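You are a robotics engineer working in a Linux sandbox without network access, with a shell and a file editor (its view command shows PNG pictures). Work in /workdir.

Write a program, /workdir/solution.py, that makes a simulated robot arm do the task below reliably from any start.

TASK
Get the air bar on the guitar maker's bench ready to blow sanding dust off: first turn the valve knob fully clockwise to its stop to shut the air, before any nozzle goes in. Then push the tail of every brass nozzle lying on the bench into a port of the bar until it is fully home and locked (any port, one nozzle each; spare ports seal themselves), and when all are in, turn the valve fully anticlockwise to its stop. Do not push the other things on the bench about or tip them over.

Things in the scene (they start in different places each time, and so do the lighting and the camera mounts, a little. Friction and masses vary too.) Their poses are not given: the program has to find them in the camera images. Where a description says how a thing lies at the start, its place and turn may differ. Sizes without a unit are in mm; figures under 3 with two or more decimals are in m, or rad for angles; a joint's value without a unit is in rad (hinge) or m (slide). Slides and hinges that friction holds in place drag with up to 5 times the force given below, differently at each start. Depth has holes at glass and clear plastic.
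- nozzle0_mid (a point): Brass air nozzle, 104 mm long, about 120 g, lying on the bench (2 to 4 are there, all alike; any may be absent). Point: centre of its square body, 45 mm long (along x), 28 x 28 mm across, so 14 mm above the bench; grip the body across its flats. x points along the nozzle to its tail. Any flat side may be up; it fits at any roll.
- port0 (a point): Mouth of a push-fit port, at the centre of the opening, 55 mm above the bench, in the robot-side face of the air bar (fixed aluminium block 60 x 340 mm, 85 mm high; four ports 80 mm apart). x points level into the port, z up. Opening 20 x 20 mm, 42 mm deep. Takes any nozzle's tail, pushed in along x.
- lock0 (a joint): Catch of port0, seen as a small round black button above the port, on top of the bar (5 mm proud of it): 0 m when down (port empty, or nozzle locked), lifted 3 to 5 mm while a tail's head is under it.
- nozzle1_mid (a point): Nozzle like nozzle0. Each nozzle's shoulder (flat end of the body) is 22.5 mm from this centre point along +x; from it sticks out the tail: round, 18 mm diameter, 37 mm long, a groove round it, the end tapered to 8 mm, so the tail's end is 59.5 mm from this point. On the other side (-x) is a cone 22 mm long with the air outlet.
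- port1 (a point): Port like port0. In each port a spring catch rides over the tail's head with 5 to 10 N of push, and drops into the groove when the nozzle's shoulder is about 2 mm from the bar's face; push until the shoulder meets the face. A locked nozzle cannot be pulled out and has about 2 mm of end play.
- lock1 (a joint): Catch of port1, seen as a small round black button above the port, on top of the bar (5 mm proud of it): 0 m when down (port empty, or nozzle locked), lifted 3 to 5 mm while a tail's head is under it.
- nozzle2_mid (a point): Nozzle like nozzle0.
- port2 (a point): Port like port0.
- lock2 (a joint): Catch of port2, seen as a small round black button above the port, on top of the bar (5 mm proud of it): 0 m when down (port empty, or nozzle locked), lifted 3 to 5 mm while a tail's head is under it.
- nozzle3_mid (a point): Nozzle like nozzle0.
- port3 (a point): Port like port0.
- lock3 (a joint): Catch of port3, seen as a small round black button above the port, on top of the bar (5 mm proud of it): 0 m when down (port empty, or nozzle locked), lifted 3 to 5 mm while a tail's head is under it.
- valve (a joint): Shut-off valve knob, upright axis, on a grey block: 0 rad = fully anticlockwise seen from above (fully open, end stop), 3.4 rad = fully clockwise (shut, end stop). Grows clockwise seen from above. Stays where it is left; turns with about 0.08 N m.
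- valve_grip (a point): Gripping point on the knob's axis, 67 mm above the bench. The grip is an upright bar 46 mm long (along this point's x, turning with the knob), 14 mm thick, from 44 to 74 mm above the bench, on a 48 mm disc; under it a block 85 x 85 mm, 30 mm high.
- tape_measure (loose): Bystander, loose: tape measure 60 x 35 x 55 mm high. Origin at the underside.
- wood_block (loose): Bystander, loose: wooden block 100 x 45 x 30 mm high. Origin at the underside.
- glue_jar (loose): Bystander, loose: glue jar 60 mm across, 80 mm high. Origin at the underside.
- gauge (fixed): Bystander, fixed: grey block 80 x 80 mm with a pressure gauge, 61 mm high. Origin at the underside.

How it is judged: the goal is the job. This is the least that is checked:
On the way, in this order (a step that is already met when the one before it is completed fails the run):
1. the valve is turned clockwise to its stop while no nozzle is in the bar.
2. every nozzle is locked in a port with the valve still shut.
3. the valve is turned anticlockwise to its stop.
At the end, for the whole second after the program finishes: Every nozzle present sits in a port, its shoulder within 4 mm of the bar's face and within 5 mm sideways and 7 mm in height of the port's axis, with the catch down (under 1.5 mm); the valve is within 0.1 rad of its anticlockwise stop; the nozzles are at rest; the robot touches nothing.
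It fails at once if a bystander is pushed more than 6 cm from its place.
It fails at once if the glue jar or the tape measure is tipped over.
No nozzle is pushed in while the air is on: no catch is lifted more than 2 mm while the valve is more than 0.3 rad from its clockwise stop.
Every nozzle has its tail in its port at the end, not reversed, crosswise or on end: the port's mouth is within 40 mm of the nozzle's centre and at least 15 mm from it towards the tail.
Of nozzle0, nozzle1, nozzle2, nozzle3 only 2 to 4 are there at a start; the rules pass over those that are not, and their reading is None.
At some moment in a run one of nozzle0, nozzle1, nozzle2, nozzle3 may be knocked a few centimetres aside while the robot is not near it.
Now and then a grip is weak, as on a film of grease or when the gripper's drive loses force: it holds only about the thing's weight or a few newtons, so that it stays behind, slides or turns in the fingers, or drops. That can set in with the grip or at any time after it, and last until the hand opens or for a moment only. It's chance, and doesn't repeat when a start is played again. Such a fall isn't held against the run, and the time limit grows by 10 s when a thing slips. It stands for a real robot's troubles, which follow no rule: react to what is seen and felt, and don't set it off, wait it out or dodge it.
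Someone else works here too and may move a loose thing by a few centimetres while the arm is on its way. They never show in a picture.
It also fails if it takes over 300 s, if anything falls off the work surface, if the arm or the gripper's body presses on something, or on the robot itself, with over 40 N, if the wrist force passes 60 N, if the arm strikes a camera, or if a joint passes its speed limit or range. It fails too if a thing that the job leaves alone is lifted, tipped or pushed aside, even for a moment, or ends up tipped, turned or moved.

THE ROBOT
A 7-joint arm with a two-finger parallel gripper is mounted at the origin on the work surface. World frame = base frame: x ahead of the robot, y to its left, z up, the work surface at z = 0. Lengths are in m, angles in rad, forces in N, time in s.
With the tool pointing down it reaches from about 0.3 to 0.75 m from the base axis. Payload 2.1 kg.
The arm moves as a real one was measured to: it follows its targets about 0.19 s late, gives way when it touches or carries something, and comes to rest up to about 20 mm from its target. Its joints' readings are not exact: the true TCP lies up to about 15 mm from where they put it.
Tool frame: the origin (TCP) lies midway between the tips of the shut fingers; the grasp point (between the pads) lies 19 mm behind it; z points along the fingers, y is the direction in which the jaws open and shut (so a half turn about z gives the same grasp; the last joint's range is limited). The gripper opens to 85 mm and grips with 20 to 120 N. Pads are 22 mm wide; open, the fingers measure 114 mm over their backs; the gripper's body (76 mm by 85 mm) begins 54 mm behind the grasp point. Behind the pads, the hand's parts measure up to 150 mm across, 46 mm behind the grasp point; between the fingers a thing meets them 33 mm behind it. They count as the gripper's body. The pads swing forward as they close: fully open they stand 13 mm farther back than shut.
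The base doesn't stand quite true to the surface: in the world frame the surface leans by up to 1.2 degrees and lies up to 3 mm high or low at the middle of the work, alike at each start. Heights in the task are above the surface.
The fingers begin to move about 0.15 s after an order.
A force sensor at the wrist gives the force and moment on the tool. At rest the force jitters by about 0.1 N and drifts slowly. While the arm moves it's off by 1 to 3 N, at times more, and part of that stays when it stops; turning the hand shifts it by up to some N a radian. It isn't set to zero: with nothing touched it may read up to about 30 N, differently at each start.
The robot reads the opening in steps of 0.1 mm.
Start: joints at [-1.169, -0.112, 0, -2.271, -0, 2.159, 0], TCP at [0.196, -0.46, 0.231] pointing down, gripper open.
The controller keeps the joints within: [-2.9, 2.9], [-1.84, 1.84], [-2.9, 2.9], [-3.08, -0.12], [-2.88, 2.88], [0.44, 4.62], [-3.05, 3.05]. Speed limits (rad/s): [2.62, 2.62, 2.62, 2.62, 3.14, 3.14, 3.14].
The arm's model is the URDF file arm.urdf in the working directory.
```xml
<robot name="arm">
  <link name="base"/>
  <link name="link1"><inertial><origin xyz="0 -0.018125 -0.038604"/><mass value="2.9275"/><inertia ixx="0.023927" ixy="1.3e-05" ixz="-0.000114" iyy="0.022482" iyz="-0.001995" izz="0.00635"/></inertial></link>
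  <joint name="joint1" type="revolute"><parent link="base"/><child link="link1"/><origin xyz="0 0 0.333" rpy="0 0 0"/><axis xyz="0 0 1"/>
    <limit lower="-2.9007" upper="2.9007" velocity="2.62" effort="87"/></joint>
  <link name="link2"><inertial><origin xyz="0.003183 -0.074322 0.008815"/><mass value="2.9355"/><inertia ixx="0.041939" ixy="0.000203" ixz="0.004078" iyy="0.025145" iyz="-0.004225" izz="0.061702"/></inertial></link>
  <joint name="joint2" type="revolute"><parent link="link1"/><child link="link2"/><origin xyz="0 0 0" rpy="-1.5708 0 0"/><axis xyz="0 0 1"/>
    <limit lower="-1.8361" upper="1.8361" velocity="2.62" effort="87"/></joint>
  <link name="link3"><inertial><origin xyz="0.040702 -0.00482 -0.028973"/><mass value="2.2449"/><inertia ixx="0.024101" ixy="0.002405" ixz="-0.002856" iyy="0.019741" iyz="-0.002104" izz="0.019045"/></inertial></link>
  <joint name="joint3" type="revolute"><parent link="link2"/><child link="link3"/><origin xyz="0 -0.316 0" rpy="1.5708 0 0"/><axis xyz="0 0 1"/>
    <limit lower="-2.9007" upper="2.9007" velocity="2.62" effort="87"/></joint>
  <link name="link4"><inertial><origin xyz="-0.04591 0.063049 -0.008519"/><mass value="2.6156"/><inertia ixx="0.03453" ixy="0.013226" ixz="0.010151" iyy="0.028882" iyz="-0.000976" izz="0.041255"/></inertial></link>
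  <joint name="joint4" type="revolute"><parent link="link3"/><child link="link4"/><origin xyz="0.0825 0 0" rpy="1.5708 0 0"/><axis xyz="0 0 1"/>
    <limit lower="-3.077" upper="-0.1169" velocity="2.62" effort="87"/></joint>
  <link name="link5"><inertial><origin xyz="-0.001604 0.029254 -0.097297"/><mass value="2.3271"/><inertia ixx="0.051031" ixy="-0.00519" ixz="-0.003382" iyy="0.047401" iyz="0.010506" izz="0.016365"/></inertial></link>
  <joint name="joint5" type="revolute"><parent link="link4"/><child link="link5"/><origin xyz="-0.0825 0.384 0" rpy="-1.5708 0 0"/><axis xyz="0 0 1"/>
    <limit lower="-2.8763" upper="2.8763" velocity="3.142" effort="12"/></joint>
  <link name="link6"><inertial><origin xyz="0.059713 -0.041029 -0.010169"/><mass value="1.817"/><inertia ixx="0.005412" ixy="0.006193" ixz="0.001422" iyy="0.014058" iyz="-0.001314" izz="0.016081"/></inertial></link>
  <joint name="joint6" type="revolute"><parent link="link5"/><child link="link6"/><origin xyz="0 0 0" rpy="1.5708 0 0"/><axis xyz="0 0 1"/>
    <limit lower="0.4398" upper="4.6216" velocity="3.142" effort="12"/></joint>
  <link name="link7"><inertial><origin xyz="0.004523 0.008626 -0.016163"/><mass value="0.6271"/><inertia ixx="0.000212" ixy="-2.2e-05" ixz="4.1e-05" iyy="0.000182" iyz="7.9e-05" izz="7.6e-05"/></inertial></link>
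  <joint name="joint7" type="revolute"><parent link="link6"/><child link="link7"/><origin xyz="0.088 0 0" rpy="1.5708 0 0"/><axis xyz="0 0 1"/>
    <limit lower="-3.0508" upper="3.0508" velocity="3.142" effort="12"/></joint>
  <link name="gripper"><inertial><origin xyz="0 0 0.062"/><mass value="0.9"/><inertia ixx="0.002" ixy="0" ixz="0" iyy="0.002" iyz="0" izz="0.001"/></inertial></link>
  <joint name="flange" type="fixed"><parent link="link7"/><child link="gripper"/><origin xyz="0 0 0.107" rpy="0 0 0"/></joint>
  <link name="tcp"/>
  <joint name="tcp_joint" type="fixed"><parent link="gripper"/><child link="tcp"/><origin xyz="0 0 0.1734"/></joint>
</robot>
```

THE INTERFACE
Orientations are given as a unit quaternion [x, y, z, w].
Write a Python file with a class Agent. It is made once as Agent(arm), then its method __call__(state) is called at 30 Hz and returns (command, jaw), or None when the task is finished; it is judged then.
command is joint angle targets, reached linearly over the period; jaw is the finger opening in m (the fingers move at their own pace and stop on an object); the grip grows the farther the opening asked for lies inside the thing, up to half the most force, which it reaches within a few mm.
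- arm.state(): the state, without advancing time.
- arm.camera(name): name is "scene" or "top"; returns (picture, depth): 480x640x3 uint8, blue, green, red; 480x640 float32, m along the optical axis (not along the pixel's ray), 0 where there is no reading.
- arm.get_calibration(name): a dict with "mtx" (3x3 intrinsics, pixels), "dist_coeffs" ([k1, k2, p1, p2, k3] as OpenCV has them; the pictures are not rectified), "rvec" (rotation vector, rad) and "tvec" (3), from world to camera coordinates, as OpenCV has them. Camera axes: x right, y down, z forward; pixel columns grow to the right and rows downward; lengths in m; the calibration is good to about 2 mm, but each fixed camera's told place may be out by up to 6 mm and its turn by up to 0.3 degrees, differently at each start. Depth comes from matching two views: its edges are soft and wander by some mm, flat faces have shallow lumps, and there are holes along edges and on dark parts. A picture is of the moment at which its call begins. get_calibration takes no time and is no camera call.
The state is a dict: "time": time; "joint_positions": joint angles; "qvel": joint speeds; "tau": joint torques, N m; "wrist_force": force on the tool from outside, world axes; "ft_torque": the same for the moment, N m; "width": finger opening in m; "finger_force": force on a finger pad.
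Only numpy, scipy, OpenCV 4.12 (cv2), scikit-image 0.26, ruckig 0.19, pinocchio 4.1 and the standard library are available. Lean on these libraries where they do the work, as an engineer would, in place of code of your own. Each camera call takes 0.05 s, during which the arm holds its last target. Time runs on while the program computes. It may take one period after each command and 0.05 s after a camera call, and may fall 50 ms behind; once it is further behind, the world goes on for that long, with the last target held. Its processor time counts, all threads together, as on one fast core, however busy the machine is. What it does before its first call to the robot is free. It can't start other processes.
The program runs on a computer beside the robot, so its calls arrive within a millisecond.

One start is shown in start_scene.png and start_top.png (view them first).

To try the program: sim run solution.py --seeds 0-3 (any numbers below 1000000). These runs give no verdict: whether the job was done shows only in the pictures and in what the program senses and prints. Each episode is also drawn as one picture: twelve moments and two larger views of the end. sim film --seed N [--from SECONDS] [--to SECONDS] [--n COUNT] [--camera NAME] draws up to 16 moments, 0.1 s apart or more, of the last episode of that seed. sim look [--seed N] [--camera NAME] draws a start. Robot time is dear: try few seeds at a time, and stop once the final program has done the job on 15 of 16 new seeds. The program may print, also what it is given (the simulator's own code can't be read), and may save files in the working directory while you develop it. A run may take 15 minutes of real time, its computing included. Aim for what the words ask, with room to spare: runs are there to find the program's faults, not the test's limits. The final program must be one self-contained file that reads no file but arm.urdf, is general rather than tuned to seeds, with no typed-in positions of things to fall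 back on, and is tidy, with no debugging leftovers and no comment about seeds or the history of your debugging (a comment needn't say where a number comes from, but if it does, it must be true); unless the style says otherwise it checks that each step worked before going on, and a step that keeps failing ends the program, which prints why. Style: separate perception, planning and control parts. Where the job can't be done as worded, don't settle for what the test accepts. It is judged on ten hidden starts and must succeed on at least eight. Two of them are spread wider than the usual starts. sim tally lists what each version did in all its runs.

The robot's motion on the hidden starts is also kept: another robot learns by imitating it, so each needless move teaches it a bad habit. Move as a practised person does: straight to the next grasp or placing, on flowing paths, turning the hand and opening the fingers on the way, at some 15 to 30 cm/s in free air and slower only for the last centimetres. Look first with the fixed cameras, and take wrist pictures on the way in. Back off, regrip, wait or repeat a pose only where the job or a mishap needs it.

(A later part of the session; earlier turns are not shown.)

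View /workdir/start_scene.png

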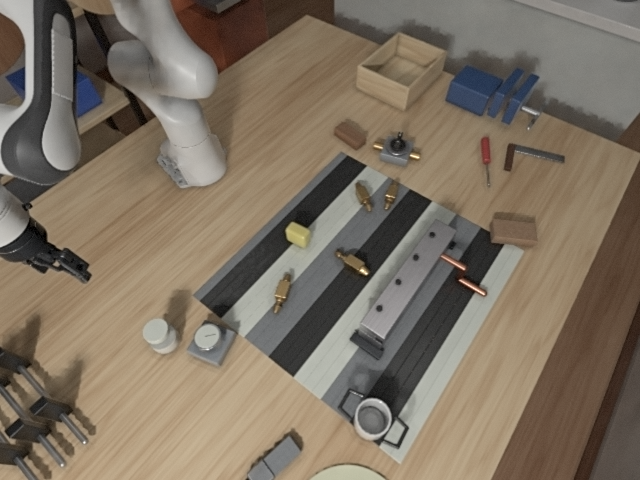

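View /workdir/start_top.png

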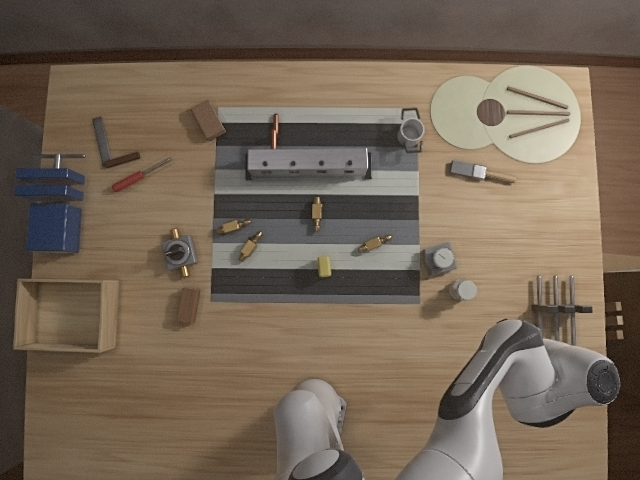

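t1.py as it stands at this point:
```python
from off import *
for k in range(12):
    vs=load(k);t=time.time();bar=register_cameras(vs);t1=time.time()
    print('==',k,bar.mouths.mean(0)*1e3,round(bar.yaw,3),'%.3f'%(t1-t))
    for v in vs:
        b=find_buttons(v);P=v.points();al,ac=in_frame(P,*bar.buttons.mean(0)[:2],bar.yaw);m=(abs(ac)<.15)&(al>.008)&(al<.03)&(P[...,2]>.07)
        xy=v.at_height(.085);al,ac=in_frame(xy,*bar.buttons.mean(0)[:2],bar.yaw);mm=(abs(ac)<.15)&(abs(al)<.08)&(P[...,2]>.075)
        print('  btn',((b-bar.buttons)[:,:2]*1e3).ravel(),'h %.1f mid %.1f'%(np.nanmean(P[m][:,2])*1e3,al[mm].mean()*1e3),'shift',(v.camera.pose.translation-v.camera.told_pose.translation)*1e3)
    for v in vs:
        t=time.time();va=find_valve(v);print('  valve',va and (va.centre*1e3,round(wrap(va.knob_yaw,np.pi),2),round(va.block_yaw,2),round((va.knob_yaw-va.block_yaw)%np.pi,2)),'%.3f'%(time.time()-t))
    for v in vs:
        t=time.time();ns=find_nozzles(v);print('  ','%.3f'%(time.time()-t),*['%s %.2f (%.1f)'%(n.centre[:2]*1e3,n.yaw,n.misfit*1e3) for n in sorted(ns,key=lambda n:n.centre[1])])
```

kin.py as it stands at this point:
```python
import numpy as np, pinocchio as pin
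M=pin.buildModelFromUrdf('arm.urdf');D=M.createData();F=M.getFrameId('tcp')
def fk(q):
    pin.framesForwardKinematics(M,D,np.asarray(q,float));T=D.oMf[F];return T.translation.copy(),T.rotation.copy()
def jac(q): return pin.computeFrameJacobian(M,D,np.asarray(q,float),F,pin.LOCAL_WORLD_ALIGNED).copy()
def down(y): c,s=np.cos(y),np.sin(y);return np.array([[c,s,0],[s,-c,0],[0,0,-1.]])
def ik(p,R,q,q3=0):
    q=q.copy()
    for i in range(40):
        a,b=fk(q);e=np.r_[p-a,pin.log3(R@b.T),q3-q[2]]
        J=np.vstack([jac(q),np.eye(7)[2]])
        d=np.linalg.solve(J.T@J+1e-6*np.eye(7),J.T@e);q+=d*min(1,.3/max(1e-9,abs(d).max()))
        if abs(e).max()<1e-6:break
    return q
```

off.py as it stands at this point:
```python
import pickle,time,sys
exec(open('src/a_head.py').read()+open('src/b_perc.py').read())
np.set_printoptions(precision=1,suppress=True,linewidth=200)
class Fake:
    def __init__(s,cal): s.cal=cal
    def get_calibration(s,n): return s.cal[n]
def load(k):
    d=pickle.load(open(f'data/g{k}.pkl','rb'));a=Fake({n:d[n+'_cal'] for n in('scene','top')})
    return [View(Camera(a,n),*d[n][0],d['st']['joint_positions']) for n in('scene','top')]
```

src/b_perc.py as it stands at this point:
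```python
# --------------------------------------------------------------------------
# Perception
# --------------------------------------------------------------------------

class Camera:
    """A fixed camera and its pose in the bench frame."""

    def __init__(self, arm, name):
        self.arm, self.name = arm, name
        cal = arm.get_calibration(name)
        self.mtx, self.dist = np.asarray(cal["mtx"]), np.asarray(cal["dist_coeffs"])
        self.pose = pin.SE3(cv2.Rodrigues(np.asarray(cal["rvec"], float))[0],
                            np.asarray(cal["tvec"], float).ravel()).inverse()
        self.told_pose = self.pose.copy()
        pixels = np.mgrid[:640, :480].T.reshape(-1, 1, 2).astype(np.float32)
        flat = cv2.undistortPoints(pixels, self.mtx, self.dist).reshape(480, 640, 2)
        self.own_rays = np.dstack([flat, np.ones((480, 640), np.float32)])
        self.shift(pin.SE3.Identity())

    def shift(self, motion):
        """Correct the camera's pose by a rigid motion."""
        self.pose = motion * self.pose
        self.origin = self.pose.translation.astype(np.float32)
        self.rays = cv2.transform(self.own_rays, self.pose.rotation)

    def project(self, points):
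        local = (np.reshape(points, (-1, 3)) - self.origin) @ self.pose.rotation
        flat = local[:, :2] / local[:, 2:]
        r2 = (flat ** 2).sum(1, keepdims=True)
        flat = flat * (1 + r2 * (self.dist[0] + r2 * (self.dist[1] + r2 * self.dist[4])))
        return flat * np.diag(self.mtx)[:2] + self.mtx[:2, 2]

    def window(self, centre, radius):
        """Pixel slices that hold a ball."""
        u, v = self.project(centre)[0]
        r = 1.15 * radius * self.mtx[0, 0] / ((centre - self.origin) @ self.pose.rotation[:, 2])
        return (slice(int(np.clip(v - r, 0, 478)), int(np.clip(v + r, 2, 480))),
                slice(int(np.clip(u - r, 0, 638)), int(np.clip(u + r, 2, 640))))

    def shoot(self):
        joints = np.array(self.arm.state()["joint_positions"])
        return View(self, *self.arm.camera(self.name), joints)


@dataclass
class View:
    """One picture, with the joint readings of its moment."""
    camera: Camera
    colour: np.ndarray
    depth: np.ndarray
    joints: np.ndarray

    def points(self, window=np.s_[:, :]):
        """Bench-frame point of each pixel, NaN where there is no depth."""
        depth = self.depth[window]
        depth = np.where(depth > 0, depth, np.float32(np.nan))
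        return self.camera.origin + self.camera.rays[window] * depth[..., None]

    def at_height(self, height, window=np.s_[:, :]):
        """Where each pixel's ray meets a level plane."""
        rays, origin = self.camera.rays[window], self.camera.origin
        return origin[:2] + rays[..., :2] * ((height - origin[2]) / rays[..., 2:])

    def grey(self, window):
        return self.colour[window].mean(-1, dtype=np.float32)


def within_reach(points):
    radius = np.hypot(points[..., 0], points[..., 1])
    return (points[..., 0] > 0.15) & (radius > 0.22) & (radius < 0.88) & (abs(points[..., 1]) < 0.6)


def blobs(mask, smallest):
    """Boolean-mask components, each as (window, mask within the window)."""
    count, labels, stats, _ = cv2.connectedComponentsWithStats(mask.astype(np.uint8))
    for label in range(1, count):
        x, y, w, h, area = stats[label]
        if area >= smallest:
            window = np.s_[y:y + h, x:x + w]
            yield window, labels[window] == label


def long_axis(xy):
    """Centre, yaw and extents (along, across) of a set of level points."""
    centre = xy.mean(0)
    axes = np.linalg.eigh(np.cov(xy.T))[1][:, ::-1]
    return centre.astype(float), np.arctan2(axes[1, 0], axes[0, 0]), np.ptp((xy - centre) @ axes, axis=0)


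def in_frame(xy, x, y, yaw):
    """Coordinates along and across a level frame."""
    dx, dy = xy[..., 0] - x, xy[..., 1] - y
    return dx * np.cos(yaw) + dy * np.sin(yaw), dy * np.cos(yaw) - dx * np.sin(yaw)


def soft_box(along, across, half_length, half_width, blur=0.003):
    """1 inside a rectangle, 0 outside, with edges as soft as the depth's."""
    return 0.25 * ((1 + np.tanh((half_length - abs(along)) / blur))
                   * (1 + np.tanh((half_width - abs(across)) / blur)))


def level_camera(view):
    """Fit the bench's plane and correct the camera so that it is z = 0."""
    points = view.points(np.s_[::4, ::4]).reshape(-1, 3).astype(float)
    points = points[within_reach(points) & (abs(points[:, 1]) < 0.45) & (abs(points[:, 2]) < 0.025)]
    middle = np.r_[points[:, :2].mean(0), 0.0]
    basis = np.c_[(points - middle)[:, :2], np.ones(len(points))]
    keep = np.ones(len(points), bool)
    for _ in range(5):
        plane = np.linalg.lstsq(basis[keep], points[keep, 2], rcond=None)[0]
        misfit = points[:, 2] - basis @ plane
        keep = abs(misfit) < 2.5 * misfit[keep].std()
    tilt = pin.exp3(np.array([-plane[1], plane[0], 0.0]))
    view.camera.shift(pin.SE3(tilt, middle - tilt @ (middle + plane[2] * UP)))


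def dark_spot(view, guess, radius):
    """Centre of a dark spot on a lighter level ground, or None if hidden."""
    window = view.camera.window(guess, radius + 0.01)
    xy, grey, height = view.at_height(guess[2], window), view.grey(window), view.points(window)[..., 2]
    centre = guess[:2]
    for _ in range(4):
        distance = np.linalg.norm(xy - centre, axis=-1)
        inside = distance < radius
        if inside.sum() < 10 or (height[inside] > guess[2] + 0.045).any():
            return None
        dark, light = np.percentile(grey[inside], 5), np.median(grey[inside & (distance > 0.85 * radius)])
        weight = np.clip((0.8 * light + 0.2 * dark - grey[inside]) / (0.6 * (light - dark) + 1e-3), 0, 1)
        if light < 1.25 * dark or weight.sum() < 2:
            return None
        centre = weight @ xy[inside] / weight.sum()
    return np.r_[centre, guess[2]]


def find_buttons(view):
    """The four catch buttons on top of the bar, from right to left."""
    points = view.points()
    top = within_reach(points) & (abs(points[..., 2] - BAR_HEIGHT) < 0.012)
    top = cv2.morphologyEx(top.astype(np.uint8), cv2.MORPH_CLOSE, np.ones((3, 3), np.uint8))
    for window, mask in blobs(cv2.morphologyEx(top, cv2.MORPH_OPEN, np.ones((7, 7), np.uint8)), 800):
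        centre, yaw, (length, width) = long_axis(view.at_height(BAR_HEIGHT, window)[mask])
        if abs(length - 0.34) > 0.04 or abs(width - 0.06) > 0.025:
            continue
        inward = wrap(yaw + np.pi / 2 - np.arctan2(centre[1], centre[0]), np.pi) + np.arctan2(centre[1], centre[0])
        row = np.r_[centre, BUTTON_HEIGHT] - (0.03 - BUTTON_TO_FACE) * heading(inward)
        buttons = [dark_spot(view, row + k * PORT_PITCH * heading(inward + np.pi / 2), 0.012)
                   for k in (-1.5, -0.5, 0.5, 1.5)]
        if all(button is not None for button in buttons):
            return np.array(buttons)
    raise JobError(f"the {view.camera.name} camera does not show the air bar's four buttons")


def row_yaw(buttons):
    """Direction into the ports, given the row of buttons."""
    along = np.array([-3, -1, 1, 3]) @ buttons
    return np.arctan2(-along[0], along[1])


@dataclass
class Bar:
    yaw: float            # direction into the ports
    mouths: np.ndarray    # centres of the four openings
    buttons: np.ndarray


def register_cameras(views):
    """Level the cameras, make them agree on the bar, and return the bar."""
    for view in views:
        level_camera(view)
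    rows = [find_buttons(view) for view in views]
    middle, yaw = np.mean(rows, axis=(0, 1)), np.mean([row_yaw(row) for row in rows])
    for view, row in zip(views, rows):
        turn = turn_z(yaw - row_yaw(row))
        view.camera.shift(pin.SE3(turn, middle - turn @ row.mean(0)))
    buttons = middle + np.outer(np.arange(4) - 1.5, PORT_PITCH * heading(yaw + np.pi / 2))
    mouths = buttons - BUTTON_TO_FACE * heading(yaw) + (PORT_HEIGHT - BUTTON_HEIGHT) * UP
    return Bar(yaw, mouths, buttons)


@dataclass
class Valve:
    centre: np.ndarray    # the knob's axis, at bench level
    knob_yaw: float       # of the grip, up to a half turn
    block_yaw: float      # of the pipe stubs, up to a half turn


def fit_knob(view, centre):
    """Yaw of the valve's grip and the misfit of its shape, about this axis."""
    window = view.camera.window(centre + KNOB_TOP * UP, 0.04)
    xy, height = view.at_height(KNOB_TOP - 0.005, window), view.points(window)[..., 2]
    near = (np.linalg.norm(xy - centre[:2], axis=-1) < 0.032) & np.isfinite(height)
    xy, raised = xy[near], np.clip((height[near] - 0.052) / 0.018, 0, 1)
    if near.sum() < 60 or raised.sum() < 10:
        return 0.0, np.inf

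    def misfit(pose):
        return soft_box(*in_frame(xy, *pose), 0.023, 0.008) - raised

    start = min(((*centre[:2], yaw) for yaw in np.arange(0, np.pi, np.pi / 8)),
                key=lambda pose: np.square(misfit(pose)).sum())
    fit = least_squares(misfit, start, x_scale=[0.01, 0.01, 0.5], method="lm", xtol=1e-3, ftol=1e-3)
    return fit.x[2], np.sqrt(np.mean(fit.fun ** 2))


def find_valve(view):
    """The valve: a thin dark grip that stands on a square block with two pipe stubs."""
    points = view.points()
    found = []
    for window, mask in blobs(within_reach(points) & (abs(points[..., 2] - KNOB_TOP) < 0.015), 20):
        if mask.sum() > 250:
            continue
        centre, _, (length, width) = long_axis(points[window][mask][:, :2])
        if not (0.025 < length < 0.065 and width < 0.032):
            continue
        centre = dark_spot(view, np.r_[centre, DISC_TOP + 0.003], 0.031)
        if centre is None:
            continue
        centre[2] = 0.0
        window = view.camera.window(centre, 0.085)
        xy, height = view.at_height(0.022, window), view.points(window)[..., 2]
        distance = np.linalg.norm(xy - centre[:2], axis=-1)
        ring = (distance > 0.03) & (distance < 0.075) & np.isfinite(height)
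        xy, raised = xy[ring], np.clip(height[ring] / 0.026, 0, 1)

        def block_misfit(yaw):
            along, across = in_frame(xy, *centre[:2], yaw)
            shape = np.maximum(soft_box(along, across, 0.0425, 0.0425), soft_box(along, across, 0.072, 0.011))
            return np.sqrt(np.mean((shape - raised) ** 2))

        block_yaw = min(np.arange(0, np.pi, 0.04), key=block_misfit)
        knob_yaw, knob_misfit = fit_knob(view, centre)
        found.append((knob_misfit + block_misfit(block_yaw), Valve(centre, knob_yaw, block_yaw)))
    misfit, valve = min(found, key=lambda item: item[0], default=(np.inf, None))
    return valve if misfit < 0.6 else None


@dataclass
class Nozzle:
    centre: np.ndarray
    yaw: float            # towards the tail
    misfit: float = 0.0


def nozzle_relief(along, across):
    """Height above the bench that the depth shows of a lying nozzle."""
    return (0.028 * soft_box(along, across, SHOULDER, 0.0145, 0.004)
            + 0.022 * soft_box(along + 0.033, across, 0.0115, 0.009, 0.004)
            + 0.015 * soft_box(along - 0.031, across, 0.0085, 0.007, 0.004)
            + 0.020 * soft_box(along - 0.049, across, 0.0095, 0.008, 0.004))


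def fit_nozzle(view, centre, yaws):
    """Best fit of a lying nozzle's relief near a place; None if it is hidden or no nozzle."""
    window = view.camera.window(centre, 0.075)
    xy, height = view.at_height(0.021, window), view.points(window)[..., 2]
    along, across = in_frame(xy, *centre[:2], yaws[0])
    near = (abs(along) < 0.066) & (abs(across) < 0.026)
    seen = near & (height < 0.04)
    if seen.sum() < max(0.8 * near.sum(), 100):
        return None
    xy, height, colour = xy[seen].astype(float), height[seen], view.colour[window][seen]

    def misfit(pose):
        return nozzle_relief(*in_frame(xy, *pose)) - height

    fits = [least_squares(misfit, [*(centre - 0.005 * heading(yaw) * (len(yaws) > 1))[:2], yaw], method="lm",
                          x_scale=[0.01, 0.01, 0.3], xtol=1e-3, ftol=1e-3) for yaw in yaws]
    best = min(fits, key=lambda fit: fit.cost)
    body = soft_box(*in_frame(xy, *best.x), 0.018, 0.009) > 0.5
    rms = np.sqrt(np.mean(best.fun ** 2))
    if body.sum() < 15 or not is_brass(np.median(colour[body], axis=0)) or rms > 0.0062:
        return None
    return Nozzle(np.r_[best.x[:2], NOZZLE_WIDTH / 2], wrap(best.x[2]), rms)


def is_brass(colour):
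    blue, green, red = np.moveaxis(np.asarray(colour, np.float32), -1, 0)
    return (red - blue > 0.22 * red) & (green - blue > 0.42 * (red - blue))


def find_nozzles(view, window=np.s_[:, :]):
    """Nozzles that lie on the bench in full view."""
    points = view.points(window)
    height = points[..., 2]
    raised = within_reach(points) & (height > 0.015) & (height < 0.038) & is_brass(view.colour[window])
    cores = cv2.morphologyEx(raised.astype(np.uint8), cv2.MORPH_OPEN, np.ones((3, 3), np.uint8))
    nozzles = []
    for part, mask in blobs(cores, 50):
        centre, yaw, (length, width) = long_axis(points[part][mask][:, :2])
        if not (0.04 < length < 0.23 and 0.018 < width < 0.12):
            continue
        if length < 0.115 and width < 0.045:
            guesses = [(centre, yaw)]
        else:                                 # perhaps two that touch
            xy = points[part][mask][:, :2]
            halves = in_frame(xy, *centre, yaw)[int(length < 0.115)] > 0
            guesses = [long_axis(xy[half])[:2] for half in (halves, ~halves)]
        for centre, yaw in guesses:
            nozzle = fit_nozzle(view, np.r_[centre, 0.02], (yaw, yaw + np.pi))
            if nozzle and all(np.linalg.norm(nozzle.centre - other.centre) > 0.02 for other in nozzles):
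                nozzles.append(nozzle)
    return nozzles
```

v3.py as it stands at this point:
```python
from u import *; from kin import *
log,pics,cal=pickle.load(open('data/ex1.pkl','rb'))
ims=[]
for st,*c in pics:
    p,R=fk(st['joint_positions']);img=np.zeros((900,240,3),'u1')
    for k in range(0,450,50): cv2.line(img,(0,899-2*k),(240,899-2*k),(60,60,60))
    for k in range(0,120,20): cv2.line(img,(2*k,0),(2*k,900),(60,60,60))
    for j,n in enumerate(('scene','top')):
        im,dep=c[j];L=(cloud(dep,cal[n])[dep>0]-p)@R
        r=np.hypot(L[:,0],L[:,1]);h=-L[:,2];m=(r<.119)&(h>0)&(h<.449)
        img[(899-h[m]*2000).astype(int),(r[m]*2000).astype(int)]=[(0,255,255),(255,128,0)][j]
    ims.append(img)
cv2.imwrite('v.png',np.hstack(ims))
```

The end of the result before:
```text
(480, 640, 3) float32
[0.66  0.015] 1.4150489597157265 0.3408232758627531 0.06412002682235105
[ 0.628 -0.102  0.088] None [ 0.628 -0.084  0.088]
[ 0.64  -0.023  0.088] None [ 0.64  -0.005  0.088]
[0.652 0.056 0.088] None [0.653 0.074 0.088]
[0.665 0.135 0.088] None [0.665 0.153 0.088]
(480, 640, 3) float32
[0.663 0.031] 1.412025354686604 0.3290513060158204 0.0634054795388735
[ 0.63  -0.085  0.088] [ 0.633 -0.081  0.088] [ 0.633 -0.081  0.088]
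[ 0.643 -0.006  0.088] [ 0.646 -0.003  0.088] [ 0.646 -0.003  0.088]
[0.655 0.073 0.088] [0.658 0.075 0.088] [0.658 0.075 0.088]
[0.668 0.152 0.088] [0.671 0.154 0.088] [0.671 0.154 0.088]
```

```bash
cd /workdir; python3 - <<'E'
s=open('src/b_perc.py').read()
a=s.index("    centre = xy.mean(0)\n");b=s.index("def in_frame")
s=s[:a]+'''    axes = np.linalg.eigh(np.cov(xy.T))[1][:, ::-1]
    low, high = (xy @ axes).min(0), (xy @ axes).max(0)
    return axes @ (low + high) / 2, np.arctan2(axes[1, 0], axes[0, 0]), high - low


'''+s[b:]
s=s.replace("heading(inward + np.pi / 2), 0.012)","heading(inward + np.pi / 2), 0.014)")
open('src/b_perc.py','w').write(s)
E
OMP_NUM_THREADS=1 python3 t1.py | sed 's/np.float64//g;s/array//g'
```

```text
== 0 [633.6  38.   55. ] -0.158 0.080
  btn [-0.   0.2  0.  -0.   0.2 -0.  -0.1 -0.2] h 84.2 mid 16.3 shift [-12.6   0.9   0.8]
  btn [ 0.1  1.3  0.2  0.4 -0.2 -0.5 -0.2 -1.2] h 83.9 mid 11.7 shift [-18.9  -3.6 -10.3]
  valve (([ 614.6, -344.7,    0. ]), (-0.75), (0.48), (1.91)) 0.120
  valve (([ 612.3, -340.4,    0. ]), (-0.64), (0.48), (2.02)) 0.046
   0.100 [ 493.5 -275.8] 0.89 (3.4)
   0.061 [ 493.9 -272.8] 0.90 (3.4) [583.5 202.1] 3.02 (3.4)
== 1 [598.  110.1  55. ] 0.145 0.072
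  btn [ 0.   0.4 -0.1  0.1 -0.1 -0.2  0.2 -0.4] h 84.1 mid 15.6 shift [-12.8   4.4   7.2]
  btn [-0.   0.1 -0.   0.2  0.1 -0.1 -0.  -0.2] h 84.2 mid 11.9 shift [-14.4  -3.4   1.6]
  valve (([ 481.6, -394.7,    0. ]), (1.21), (0.0), (1.21)) 0.044
  valve (([ 475.1, -392.7,    0. ]), (1.12), (3.12), (1.14)) 0.040
   0.100 [ 419.3 -177.7] -2.31 (3.9) [512.1  76.8] 0.04 (4.1) [460.2 222.7] 2.39 (3.4)
   0.074 [ 416.9 -176.7] -2.31 (3.7) [509.3  77. ] 0.08 (3.7) [459.2 222.2] 2.45 (3.3)
== 2 [668.5 -11.7  55. ] -0.131 0.068
  btn [ 0.2  0.6  0.  -0.1 -0.2  0.1  0.1 -0.6] h 84.7 mid 17.5 shift [-6.8 -0.1  6.8]
  btn [-0.  -0.2 -0.1 -0.2  0.1  0.4  0.   0. ] h 84.6 mid 11.9 shift [-15.   -2.8   0. ]
  valve (([ 435.2, -302.7,    0. ]), (0.89), (2.72), (1.31)) 0.050
  valve (([ 428.4, -297.5,    0. ]), (0.98), (2.72), (1.4)) 0.049
   0.179 [ 531.5 -205.8] -1.86 (2.8) [ 413.9 -166.9] -0.97 (2.9) [444.4 -34.4] 2.94 (6.0) [564.3   4.1] -0.35 (3.3) [402.3 224.7] 1.77 (3.7)
   0.113 [ 530.  -207.3] -1.89 (3.4) [ 412.3 -169.9] -0.92 (3.6) [562.6   7.1] -0.30 (3.1) [398.2 228.3] 1.91 (3.6)
== 3 [659.2  -2.5  55. ] 0.029 0.075
  btn [-0.1  0.3  0.1  0.3  0.  -0.3 -0.  -0.3] h 85.0 mid 16.4 shift [-10.   -6.3   6.2]
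  btn [ 0.2 -0.2 -0.2 -0.2 -0.1  0.2  0.1  0.1] h 84.4 mid 11.9 shift [-18.1  -6.4  -0.3]
  valve (([ 588.7, -305.9,    0. ]), (0.84), (2.6), (1.38)) 0.046
  valve (([ 583.6, -303.1,    0. ]), (0.76), (2.6), (1.3)) 0.049
   0.207 [ 515.2 -128.5] 0.55 (4.4) [ 414.9 -101.9] -1.98 (4.1) [544.3  -5.7] 2.91 (3.7) [434.6 121.6] -1.66 (4.2)
   0.181 [ 513.5 -127.4] 0.60 (3.3) [ 411.4 -103.9] -1.96 (3.1) [543.9  -6.2] 2.90 (3.3) [431.6 127.2] -1.66 (3.9)
== 4 [648.  -96.2  55. ] -0.136 0.066
  btn [-0.  -0.3 -0.  -0.1 -0.1 -0.1  0.1  0.4] h 85.3 mid 16.5 shift [-15.3  -4.    3.3]
  btn [ 0.   0.1 -0.1  0.5  0.2 -0.3 -0.2 -0.2] h 84.1 mid 13.1 shift [-17.7  -5.2  -0.6]
  valve (([ 479.5, -293.9,    0. ]), (1.17), (3.08), (1.24)) 0.045
  valve (([ 476.1, -289. ,    0. ]), (1.19), (3.08), (1.25)) 0.041
   0.075 [ 408.1 -119.5] 0.33 (2.6) [536.5 -68.5] 1.92 (3.9) [565.7 180.9] 2.01 (3.5)
   0.086 [ 409.2 -118.7] 0.34 (3.2) [538.4 -70.8] 1.87 (3.6) [567.7 176.3] 2.08 (3.3)
== 5 [616.3   9.2  55. ] -0.068 0.073
  btn [ 0.  -0.  -0.  -0.  -0.1  0.   0.1  0. ] h 84.6 mid 17.1 shift [-14.8  -5.2   6.2]
  btn [ 0.2  0.2 -0.1  0.3 -0.2 -0.3  0.1 -0.3] h 83.6 mid 11.8 shift [-16.3  -5.    0.4]
  valve (([407.3, 428.6,   0. ]), (0.48), (2.6), (1.02)) 0.035
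  valve (([409.3, 428.2,   0. ]), (0.5), (2.56), (1.08)) 0.041
   0.090 [ 463.6 -307.6] 1.60 (2.9) [527.7 107.2] -0.77 (3.2) [436.2 256.1] -3.07 (4.8)
   0.083 [ 461.8 -306.8] 1.56 (3.7) [527.1 105.8] -0.72 (4.0) [434.3 256.4] -3.09 (3.4)
== 6 [656.9  73.7  55. ] -0.036 0.075
  btn [-0.2  1.   0.3 -0.1 -0.1 -0.3 -0.1 -0.6] h 84.5 mid 16.3 shift [-11.5  -3.8   0.1]
  btn [ 0.1  0.4 -0.2 -0.   0.1 -0.1 -0.  -0.3] h 84.0 mid 12.5 shift [-12.8  -8.9  -1.9]
  valve (([425.5, 413.1,   0. ]), (1.32), (0.28), (1.04)) 0.039
  valve (([421.7, 415.6,   0. ]), (1.27), (0.24), (1.03)) 0.046
   0.155 [ 462.7 -189.8] -2.27 (3.1) [465.  18.] -0.76 (3.3) [568.8  26.6] 2.29 (3.7) [529.2 220.8] -0.18 (4.6)
   0.141 [ 461.9 -190.8] -2.29 (3.3) [464.7  17.9] -0.79 (3.1) [568.4  25.2] 2.27 (3.4) [527.6 223. ] -0.18 (3.6)
== 7 [579.3  59.6  55. ] -0.088 0.077
  btn [-0.   0.7  0.1  0.3  0.  -0.1 -0.1 -0.9] h 83.9 mid 17.4 shift [-12.2  -1.9   2.9]
  btn [ 0.   0.2 -0.   0.1  0.1 -0.  -0.1 -0.3] h 84.7 mid 11.7 shift [-11.7  -4.3   0.5]
  valve (([ 551.3, -276.9,    0. ]), (-0.95), (0.72), (1.47)) 0.047
  valve (([ 549.2, -279. ,    0. ]), (-1.0), (0.72), (1.42)) 0.042
   0.085 [430.6  11.8] 2.09 (3.6) [375.6 287.4] -0.58 (4.5)
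   0.118 [428.7  11.6] 2.11 (3.5) [379.6 283.5] 2.66 (3.0)
== 8 [668.1  80.7  55. ] 0.091 0.074
  btn [-0.1  0.3  0.   0.   0.2  0.2 -0.1 -0.6] h 84.0 mid 14.9 shift [-12.   -5.5   4.9]
  btn [-0.   0.3  0.   0.2 -0.1 -0.1  0.1 -0.4] h 85.1 mid 12.0 shift [-12.7  -5.   -1.9]
  valve (([462.6, 265.1,   0. ]), (1.37), (2.68), (1.83)) 0.035
  valve (([458.7, 266.8,   0. ]), (1.27), (2.72), (1.69)) 0.042
   0.183 [456.6 -34.3] 1.19 (3.7) [425.1 149. ] -0.79 (3.6)
   0.060 [456.9 -33.4] 1.23 (3.1) [424.4 147.9] 2.27 (3.7)
== 9 [644.1  16.6  55. ] 0.089 0.074
  btn [ 0.1  0.1 -0.2 -0.2  0.1 -0.1  0.   0.1] h 84.8 mid 15.7 shift [-5.7 -0.8  5.6]
  btn [-0.1  0.5  0.   0.1  0.  -0.   0.  -0.5] h 84.9 mid 12.4 shift [-19.4  -4.3  -2. ]
  valve (([545.5, 391.4,   0. ]), (-1.38), (0.64), (1.12)) 0.044
  valve (([541.6, 395.7,   0. ]), (-1.24), (0.64), (1.27)) 0.044
   0.147 [ 466.8 -299. ] -2.16 (3.1) [ 461.9 -182.4] -1.84 (3.7) [428.5  15.3] -0.11 (6.0)
   0.072 [ 468.  -297.9] -2.19 (3.8) [ 463.8 -181.7] -1.84 (3.3) [457.3 160.1] -2.75 (3.6)
== 10 [672.3 -67.3  55. ] -0.115 0.070
  btn [ 0.   1.   0.1  0.4  0.2 -0.2 -0.3 -1.2] h 83.9 mid 16.7 shift [-11.3  -2.2  -3.3]
  btn [ 0.  -0.   0.   0.6  0.1 -0.3 -0.1 -0.3] h 83.6 mid 11.6 shift [-14.2  -0.2  -1.7]
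  valve (([ 504.3, -369.1,    0. ]), (1.04), (3.12), (1.06)) 0.048
  valve (([ 497.9, -366.4,    0. ]), (1.17), (3.12), (1.19)) 0.044
   0.155 [ 521.5 -109.3] -0.06 (3.1) [466.7  36. ] -0.86 (3.1) [492.9 167.2] -1.86 (5.1)
   0.066 [ 516.2 -109.8] -0.11 (3.2) [465.6  34.4] -0.85 (3.2) [491.9 168.7] -1.90 (3.8)
== 11 [625.  -97.7  55. ] -0.148 0.083
  btn [ 0.2  0.8 -0.  -0.  -0.3 -0.5  0.1 -0.2] h 84.4 mid 17.0 shift [-15.5  -1.9   4.7]
  btn [ 0.1  0.5  0.1  0.6  0.  -0.4 -0.2 -0.7] h 83.8 mid 11.2 shift [-18.8  -7.4  -5.3]
  valve (([419. , 263.2,   0. ]), (0.83), (2.36), (1.61)) 0.046
  valve (([417.6, 263.4,   0. ]), (0.75), (2.4), (1.49)) 0.041
   0.093 [ 434.5 -136.3] 2.63 (2.8) [570.5 -45.3] -1.97 (3.0)
   0.149 [ 430.9 -136.5] 2.59 (3.6) [571.2 -46.5] -1.97 (3.6)
```

```bash
cd /workdir; cat > t3.py <<'E'
from off import *
rows=[]
for k,idx in [(0,0),(5,0),(9,0),(7,-1),(8,-1),(1,1),(2,-1),(10,-1),(6,0),(4,0)]:
    vs=load(k);register_cameras(vs);n=sorted(find_nozzles(vs[1]),key=lambda n:n.centre[1])[idx];col=[]
    for v in vs:
        A,B=np.meshgrid(np.linspace(-.08,.08,320),np.linspace(.045,-.045,180))
        W=n.centre+A[...,None]*heading(n.yaw)+B[...,None]*heading(n.yaw+np.pi/2)
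        uv=v.camera.project(W).reshape(180,320,2).astype('f4')
        c=v.colour.astype('f4')+1;y=(c[...,1]-c[...,0])/c.sum(-1)*3
        z=np.nan_to_num(v.points()[...,2])
        f=lambda a:cv2.applyColorMap(np.clip(a*255,0,255).astype('u1'),cv2.COLORMAP_TURBO)
        col+=[cv2.remap(a,uv,None,cv2.INTER_LINEAR) for a in (cv2.convertScaleAbs(v.colour,alpha=1.3),f(y/.8),f(z/.04))]
    rows.append(np.hstack(col))
cv2.imwrite('v.png',np.vstack(rows))
E
python3 t3.py
```

View /workdir/v.png

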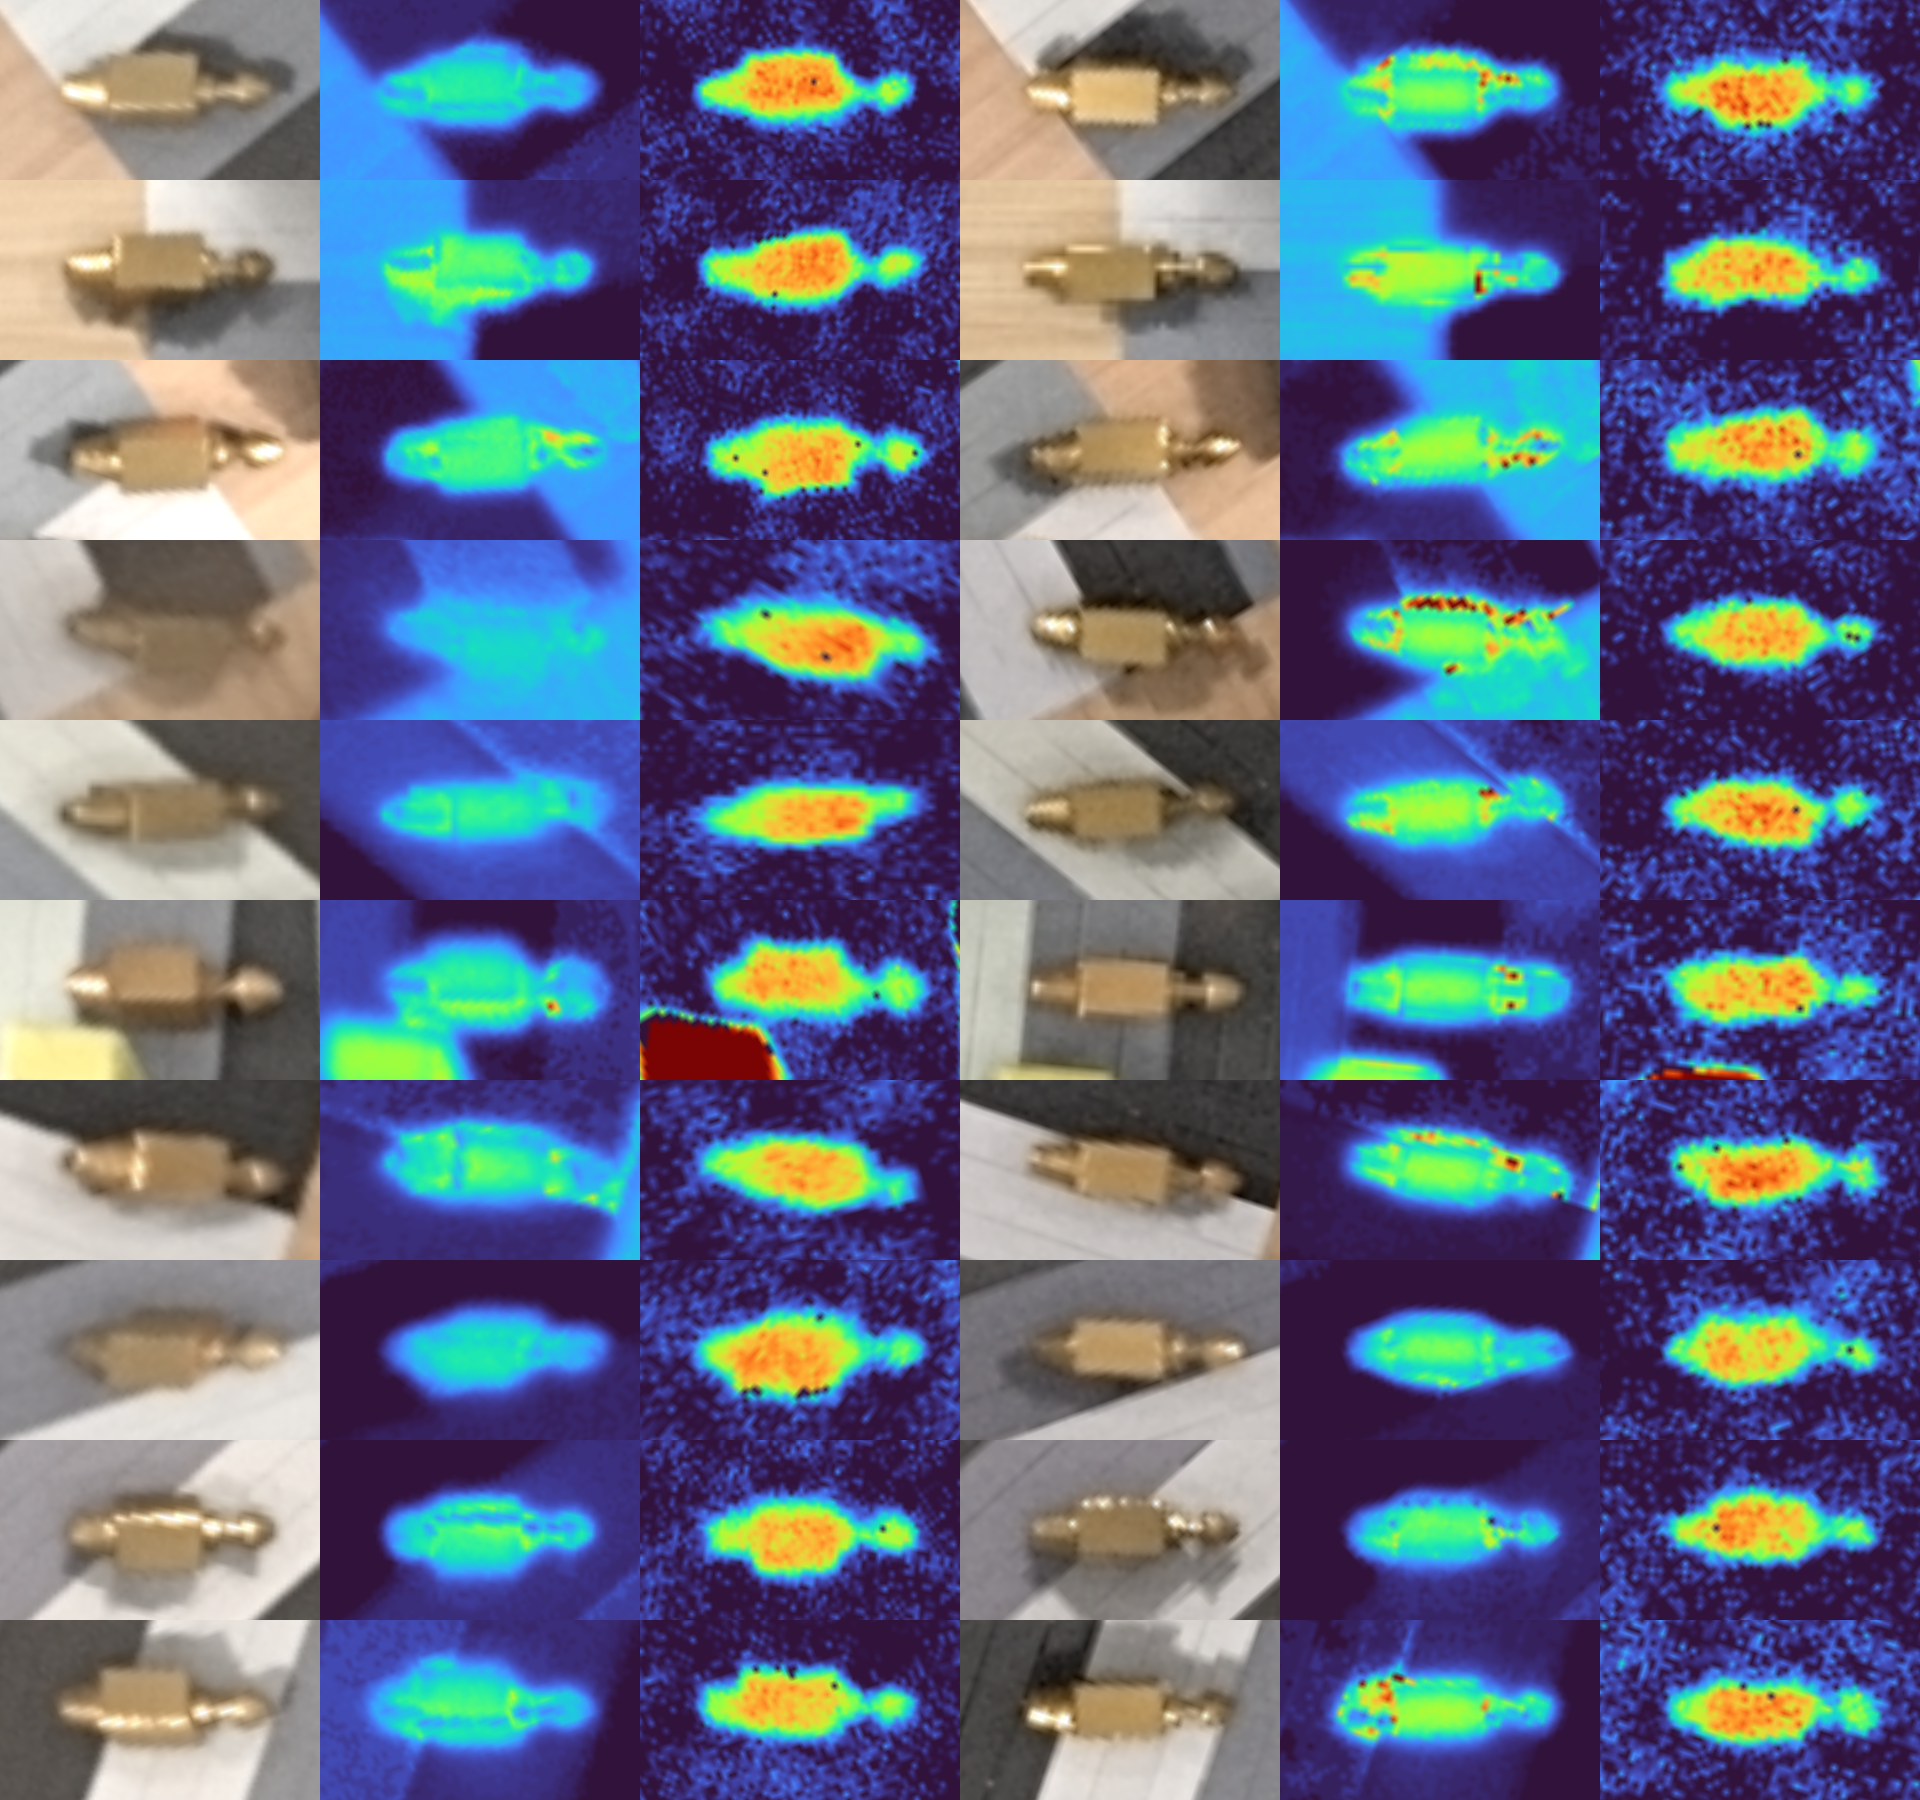

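```bash
cd /workdir; python3 - <<'E'
s=open('src/b_perc.py').read()
a=s.index("def nozzle_relief");b=s.index("def is_brass")
s=s[:a]+'''LEVELS = np.array([0.0115, 0.0055, -0.001, -0.008])      # slices of a nozzle, about its axis
LEVEL_TOPS = np.array([0.014, 0.009, 0.002, -0.0045])


def nozzle_slices():
    """Level slices through a nozzle on a 1 mm grid, blurred as the depth is."""
    along, across = np.mgrid[-80:81, -40:41] / 1000
    radius = np.interp(along, [-CONE_END, -SHOULDER, SHOULDER, 0.028, 0.029, 0.040, 0.041, 0.048, TAIL_END],
                       [0.007, 0.012, 0.009, 0.009, 0.006, 0.006, 0.009, 0.009, 0.004], left=0, right=0)
    body = (abs(along) < SHOULDER) & (abs(across) <= NOZZLE_WIDTH / 2)
    return np.array([ndimage.gaussian_filter(1.0 * (body | (np.hypot(across, level) < radius)), 2.5)
                     for level in LEVELS])


SLICES = nozzle_slices()


def fit_nozzle(view, centre, yaws):
    """Best fit of a lying nozzle's relief near a place; None if it is hidden or no nozzle."""
    axis_height = NOZZLE_WIDTH / 2
    window = view.camera.window(centre, 0.075)
    height = view.points(window)[..., 2]
    along, across = in_frame(view.at_height(0.02, window), *centre[:2], yaws[0])
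    near = (abs(along) < 0.066) & (abs(across) < 0.028)
    seen = near & (height < 0.04)
    if seen.sum() < max(0.7 * near.sum(), 100) or seen[soft_box(along, across, 0.035, 0.012) > 0.5].mean() < 0.85:
        return None
    crossings = np.array([view.at_height(axis_height + level, window)[seen] for level in LEVELS], float)
    steps = -np.diff(np.r_[axis_height + LEVEL_TOPS, 0.0])
    height, colour = height[seen], view.colour[window][seen]

    def relief(pose):
        along, across = in_frame(crossings, *pose)
        filled = [ndimage.map_coordinates(plate, [1000 * a + 80, 1000 * c + 40], order=1)
                  for plate, a, c in zip(SLICES, along, across)]
        return steps @ np.maximum.accumulate(filled)

    fits = [least_squares(lambda pose: relief(pose) - height,
                          [*(centre - 0.004 * heading(yaw) * (len(yaws) > 1))[:2], yaw], method="lm",
                          x_scale=[0.01, 0.01, 0.3], xtol=1e-3, ftol=3e-3, max_nfev=30) for yaw in yaws]
    best = min(fits, key=lambda fit: fit.cost)
    body = relief(best.x) > 0.024
    rms = np.sqrt(np.mean(best.fun ** 2))
    if body.sum() < 15 or not is_brass(np.median(colour[body], axis=0)) or rms > 0.0052:
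        return None
    margin = max(fit.cost for fit in fits) / best.cost
    return Nozzle(np.r_[best.x[:2], axis_height], wrap(best.x[2]), rms, margin)


'''+s[b:]
s=s.replace("    misfit: float = 0.0\n","    misfit: float = 0.0\n    margin: float = 0.0\n")
s=s.replace("return (red - blue > 0.22 * red) & (green - blue > 0.42 * (red - blue))","return (red - blue > 0.15 * red) & (green - blue > 0.35 * (red - blue))")
s=s.replace("blobs(cores, 50)","blobs(cores, 35)")
open('src/b_perc.py','w').write(s)
E
cat > t1.py <<'E'
from off import *
for k in range(int(sys.argv[1]),int(sys.argv[2])):
    vs=load(k);bar=register_cameras(vs)
    for v in vs:
        t=time.time();ns=find_nozzles(v);print(k,'%.3f'%(time.time()-t),*['%s %.2f (%.1f %.2f)'%(n.centre[:2]*1e3,n.yaw,n.misfit*1e3,n.margin) for n in sorted(ns,key=lambda n:n.centre[1])])
E
OMP_NUM_THREADS=1 python3 t1.py 0 12
cat > t4.py <<'E'
from off import *
from kin import fk
log,pics,cal=pickle.load(open('data/ex1.pkl','rb'));a=Fake(cal);cams=[Camera(a,n) for n in('scene','top')]
V=[[View(c,*p[1+j],p[0]['joint_positions']) for j,c in enumerate(cams)] for p in pics]
register_cameras(V[0]);mv=[c.pose*c.told_pose.inverse() for c in cams]
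W=pin.SE3.Interpolate(mv[0],mv[1],.5)
H=np.arange(.12,.341,.01);sets=[]
for i,vs in enumerate(V):
  for j,v in enumerate(vs):
    p,R=fk(v.joints);p=W.act(p);R=W.rotation@R;R6=R@turn_z(-v.joints[6])
    P=v.points().reshape(-1,3);P=P[np.isfinite(P[:,0])];L=(P-p)@R6;L[:,2]*=-1
    r=np.hypot(L[:,0],L[:,1]);az=np.arctan2(L[:,1],L[:,0]);h=L[:,2]
    side=(h>.12)&(h<.335)&(abs(r-.042)<.012)&~((h>.235)&(abs(az)>1.75))&~((h>.165)&(h<.225)&(abs(wrap(az-v.joints[6]-np.pi/4))<1.1))
    cap=(r<.024)&(abs(h-.355)<.02)
    sets.append((i,j,L[side],L[cap]))
def res(x,s,prof,cp):
    o=[]
    for L in s[2:]:
        o.append(L-x[:3]-np.outer(L[:,2]-.28,[x[3],x[4],0]))
    S,C=o
    return np.r_[np.hypot(S[:,0],S[:,1])-np.interp(S[:,2],H,prof),C[:,2]-cp[0]-cp[1]*C[:,0]-cp[2]*(C[:,0]**2+C[:,1]**2)-cp[3]*C[:,1]],S,C
prof=np.full(len(H),.042);cp=np.array([.355,0,0,0]);X=[np.zeros(5) for s in sets]
for it in range(15):
    Ss=[];Cs=[]
    for k,s in enumerate(sets):
        X[k]=least_squares(lambda x:np.r_[res(x,s,prof,cp)[0],x*[.02,.02,.02,.05,.05]],X[k],loss='soft_l1',f_scale=.001).x
    mz=np.mean([x[2] for x,s in zip(X,sets) if len(s[3])>20])
    for k,s in enumerate(sets):
        X[k][2]-=mz;_,S,C=res(X[k],s,prof,cp);Cs.append(C)
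        if s[1]==0:Ss.append(S)
    S=np.vstack(Ss);C=np.vstack(Cs)
    prof=np.array([np.median(np.hypot(S[:,0],S[:,1])[abs(S[:,2]-h)<.0055]) for h in H])
    cp=np.linalg.lstsq(np.c_[np.ones(len(C)),C[:,0],C[:,0]**2+C[:,1]**2,C[:,1]],C[:,2],rcond=None)[0]
print(prof*1e3,cp*1e3)
for x,s in zip(X,sets): print(s[0],s[1],len(s[2]),len(s[3]),x*1e3,'%.2f'%(np.median(abs(res(x,s,prof,cp)[0]))*1e3))
E
python3 t4.py
```

```text
0 0.335 [ 492.7 -275.7] 0.90 (2.5 3.81)
0 0.308 [ 494.1 -273.6] 0.90 (3.3 2.10) [584.6 202.3] 3.01 (3.6 2.30)
1 0.311 [ 418.7 -176.6] -2.32 (2.3 5.22) [511.1  77.8] 0.07 (4.1 2.39) [459.6 224.3] 2.39 (2.5 2.70)
1 0.296 [ 417.3 -176.9] -2.31 (3.9 1.27) [509.3  77.2] 0.08 (3.6 2.26) [459.8 222.4] 2.45 (3.5 2.22)
2 0.332 [ 530.8 -205.4] -1.87 (2.3 4.14) [ 412.8 -165.8] -0.98 (2.3 4.59) [562.8   5.5] -0.33 (3.1 2.85) [401.1 226.7] 1.76 (2.8 1.85)
2 0.350 [ 530.6 -207.2] -1.88 (3.2 2.74) [ 412.3 -169.9] -0.92 (3.4 1.83) [563.    7.2] -0.30 (3.3 2.26) [398.3 228.7] 1.90 (3.7 2.46)
3 0.574 [ 514.2 -127.7] 0.57 (2.6 3.75) [ 414.4 -100.9] -2.01 (3.1 2.86) [544.1  -4.7] 2.91 (2.5 3.80) [433.6 123.1] -1.70 (3.1 2.50)
3 0.489 [ 513.7 -127.7] 0.60 (3.6 2.01) [ 411.7 -103.9] -1.96 (3.1 2.65) [544.7  -6.3] 2.90 (3.5 1.95) [431.8 127.8] -1.65 (3.9 1.99)
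4 0.296 [ 407.  -118.5] 0.35 (2.8 3.29) [536.3 -68.5] 1.92 (3.1 1.97) [565.4 182. ] 2.01 (2.8 2.23)
4 0.368 [ 409.1 -119. ] 0.34 (3.4 2.85) [539.  -70.8] 1.87 (3.9 1.74) [568.4 176.5] 2.07 (3.6 2.45)
5 0.302 [ 462.6 -307.4] 1.60 (2.6 3.56) [526.4 109.1] -0.75 (2.8 2.93) [435.8 257.9] -3.07 (2.7 3.67)
5 0.412 [ 462.1 -308.1] 1.55 (4.0 2.14) [527.2 106.2] -0.72 (3.8 2.21) [434.7 257. ] -3.09 (4.2 1.75)
6 0.598 [ 462.1 -188.7] -2.29 (2.4 4.34) [463.7  19.4] -0.75 (3.3 1.80) [568.3  27.8] 2.29 (3.1 1.70) [527.6 222.5] -0.13 (3.2 2.85)
6 0.524 [ 462.2 -191. ] -2.30 (3.1 2.29) [464.4  18.5] -0.78 (3.4 2.02) [568.9  25.1] 2.26 (3.4 2.52) [527.7 223.6] -0.17 (3.3 2.19)
7 0.313 [429.7  13. ] 2.08 (2.6 2.07) [377.1 287.3] 2.60 (2.9 1.52)
7 0.397 [429.1  11.3] 2.11 (3.9 1.89) [380.1 284. ] 2.65 (3.1 2.69)
8 0.393 [455.7 -33.6] 1.19 (2.3 4.22) [426.  148.2] 2.36 (3.0 1.54)
8 0.299 [457.  -33.5] 1.23 (3.3 2.90) [424.7 148. ] 2.27 (3.6 2.19)
9 0.327 [ 466.1 -298.3] -2.16 (2.4 4.11) [ 461.1 -181.5] -1.86 (3.0 2.88) [455.8 162.9] -2.74 (3.4 2.40)
9 0.329 [ 468.3 -298.2] -2.19 (3.7 1.96) [ 464.2 -181.6] -1.84 (3.3 2.31) [457.7 160.5] -2.75 (3.9 2.06)
10 0.630 [ 520.8 -108.5] -0.04 (2.8 2.65) [465.2  37.8] -0.86 (2.7 2.68) [492.3 169.8] -1.90 (3.3 2.09)
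10 0.276 [ 516.2 -109.9] -0.10 (3.6 2.36) [465.8  34.5] -0.85 (3.1 2.94) [492.2 169.5] -1.89 (4.0 2.13)
11 0.406 [ 434.  -135.7] 2.62 (2.4 3.02) [570.1 -44.4] -1.99 (3.0 2.86)
11 0.324 [ 431.7 -136.9] 2.58 (3.9 1.82) [572.  -46.1] -1.96 (3.3 2.61)
[37.  37.6 37.8 37.5 37.2 38.8 43.4 44.  43.9 44.  43.7 42.1 39.9 39.7 41.6 42.9 43.2 43.  42.4 41.4 40.  37.9 36.3] [ 351.3 -191.3  117.   -20. ]
0 0 2908 0 [ 1.2 -4.6  2.4 16.6  9.8] 0.84
0 1 462 595 [-0.6 -3.1  1.7 15.5 14. ] 0.79
1 0 2694 912 [ 0.5 -4.2 -0.5 16.3 22.5] 0.67
1 1 255 485 [  2.7  -3.5   0.7 -48.3   5.7] 0.99
2 0 3648 920 [ 0.5 -4.5 -0.6 21.8  6.1] 0.72
2 1 202 487 [ -0.7  -3.1   1.  -13.2 -10.6] 0.96
3 0 2030 577 [-0.4 -2.4 -0.3 14.5 16.4] 0.75
3 1 130 464 [ -0.8  -3.6   1.6 -20.5  29.8] 0.95
4 0 1466 355 [-0.6 -2.1 -1.2 13.8 27.5] 0.96
4 1 95 408 [ -1.9  -0.6   0.5  -2.7 -43.4] 0.96
5 0 1777 515 [-0.1 -2.9 -0.9  8.5 11.7] 0.77
5 1 92 428 [ -4.6  -0.4   0.6   6.9 -39.5] 0.94
6 0 2098 276 [-0.3 -1.6 -0.4 27.2 15.5] 0.97
6 1 235 468 [  1.9  -0.5   0.6 -80.3  21.3] 1.09
7 0 1460 172 [-3.  -2.9 -1.9  9.7 19.4] 1.16
7 1 238 453 [-3.3 -2.7 -0.9  3.3 -4.3] 0.94
```

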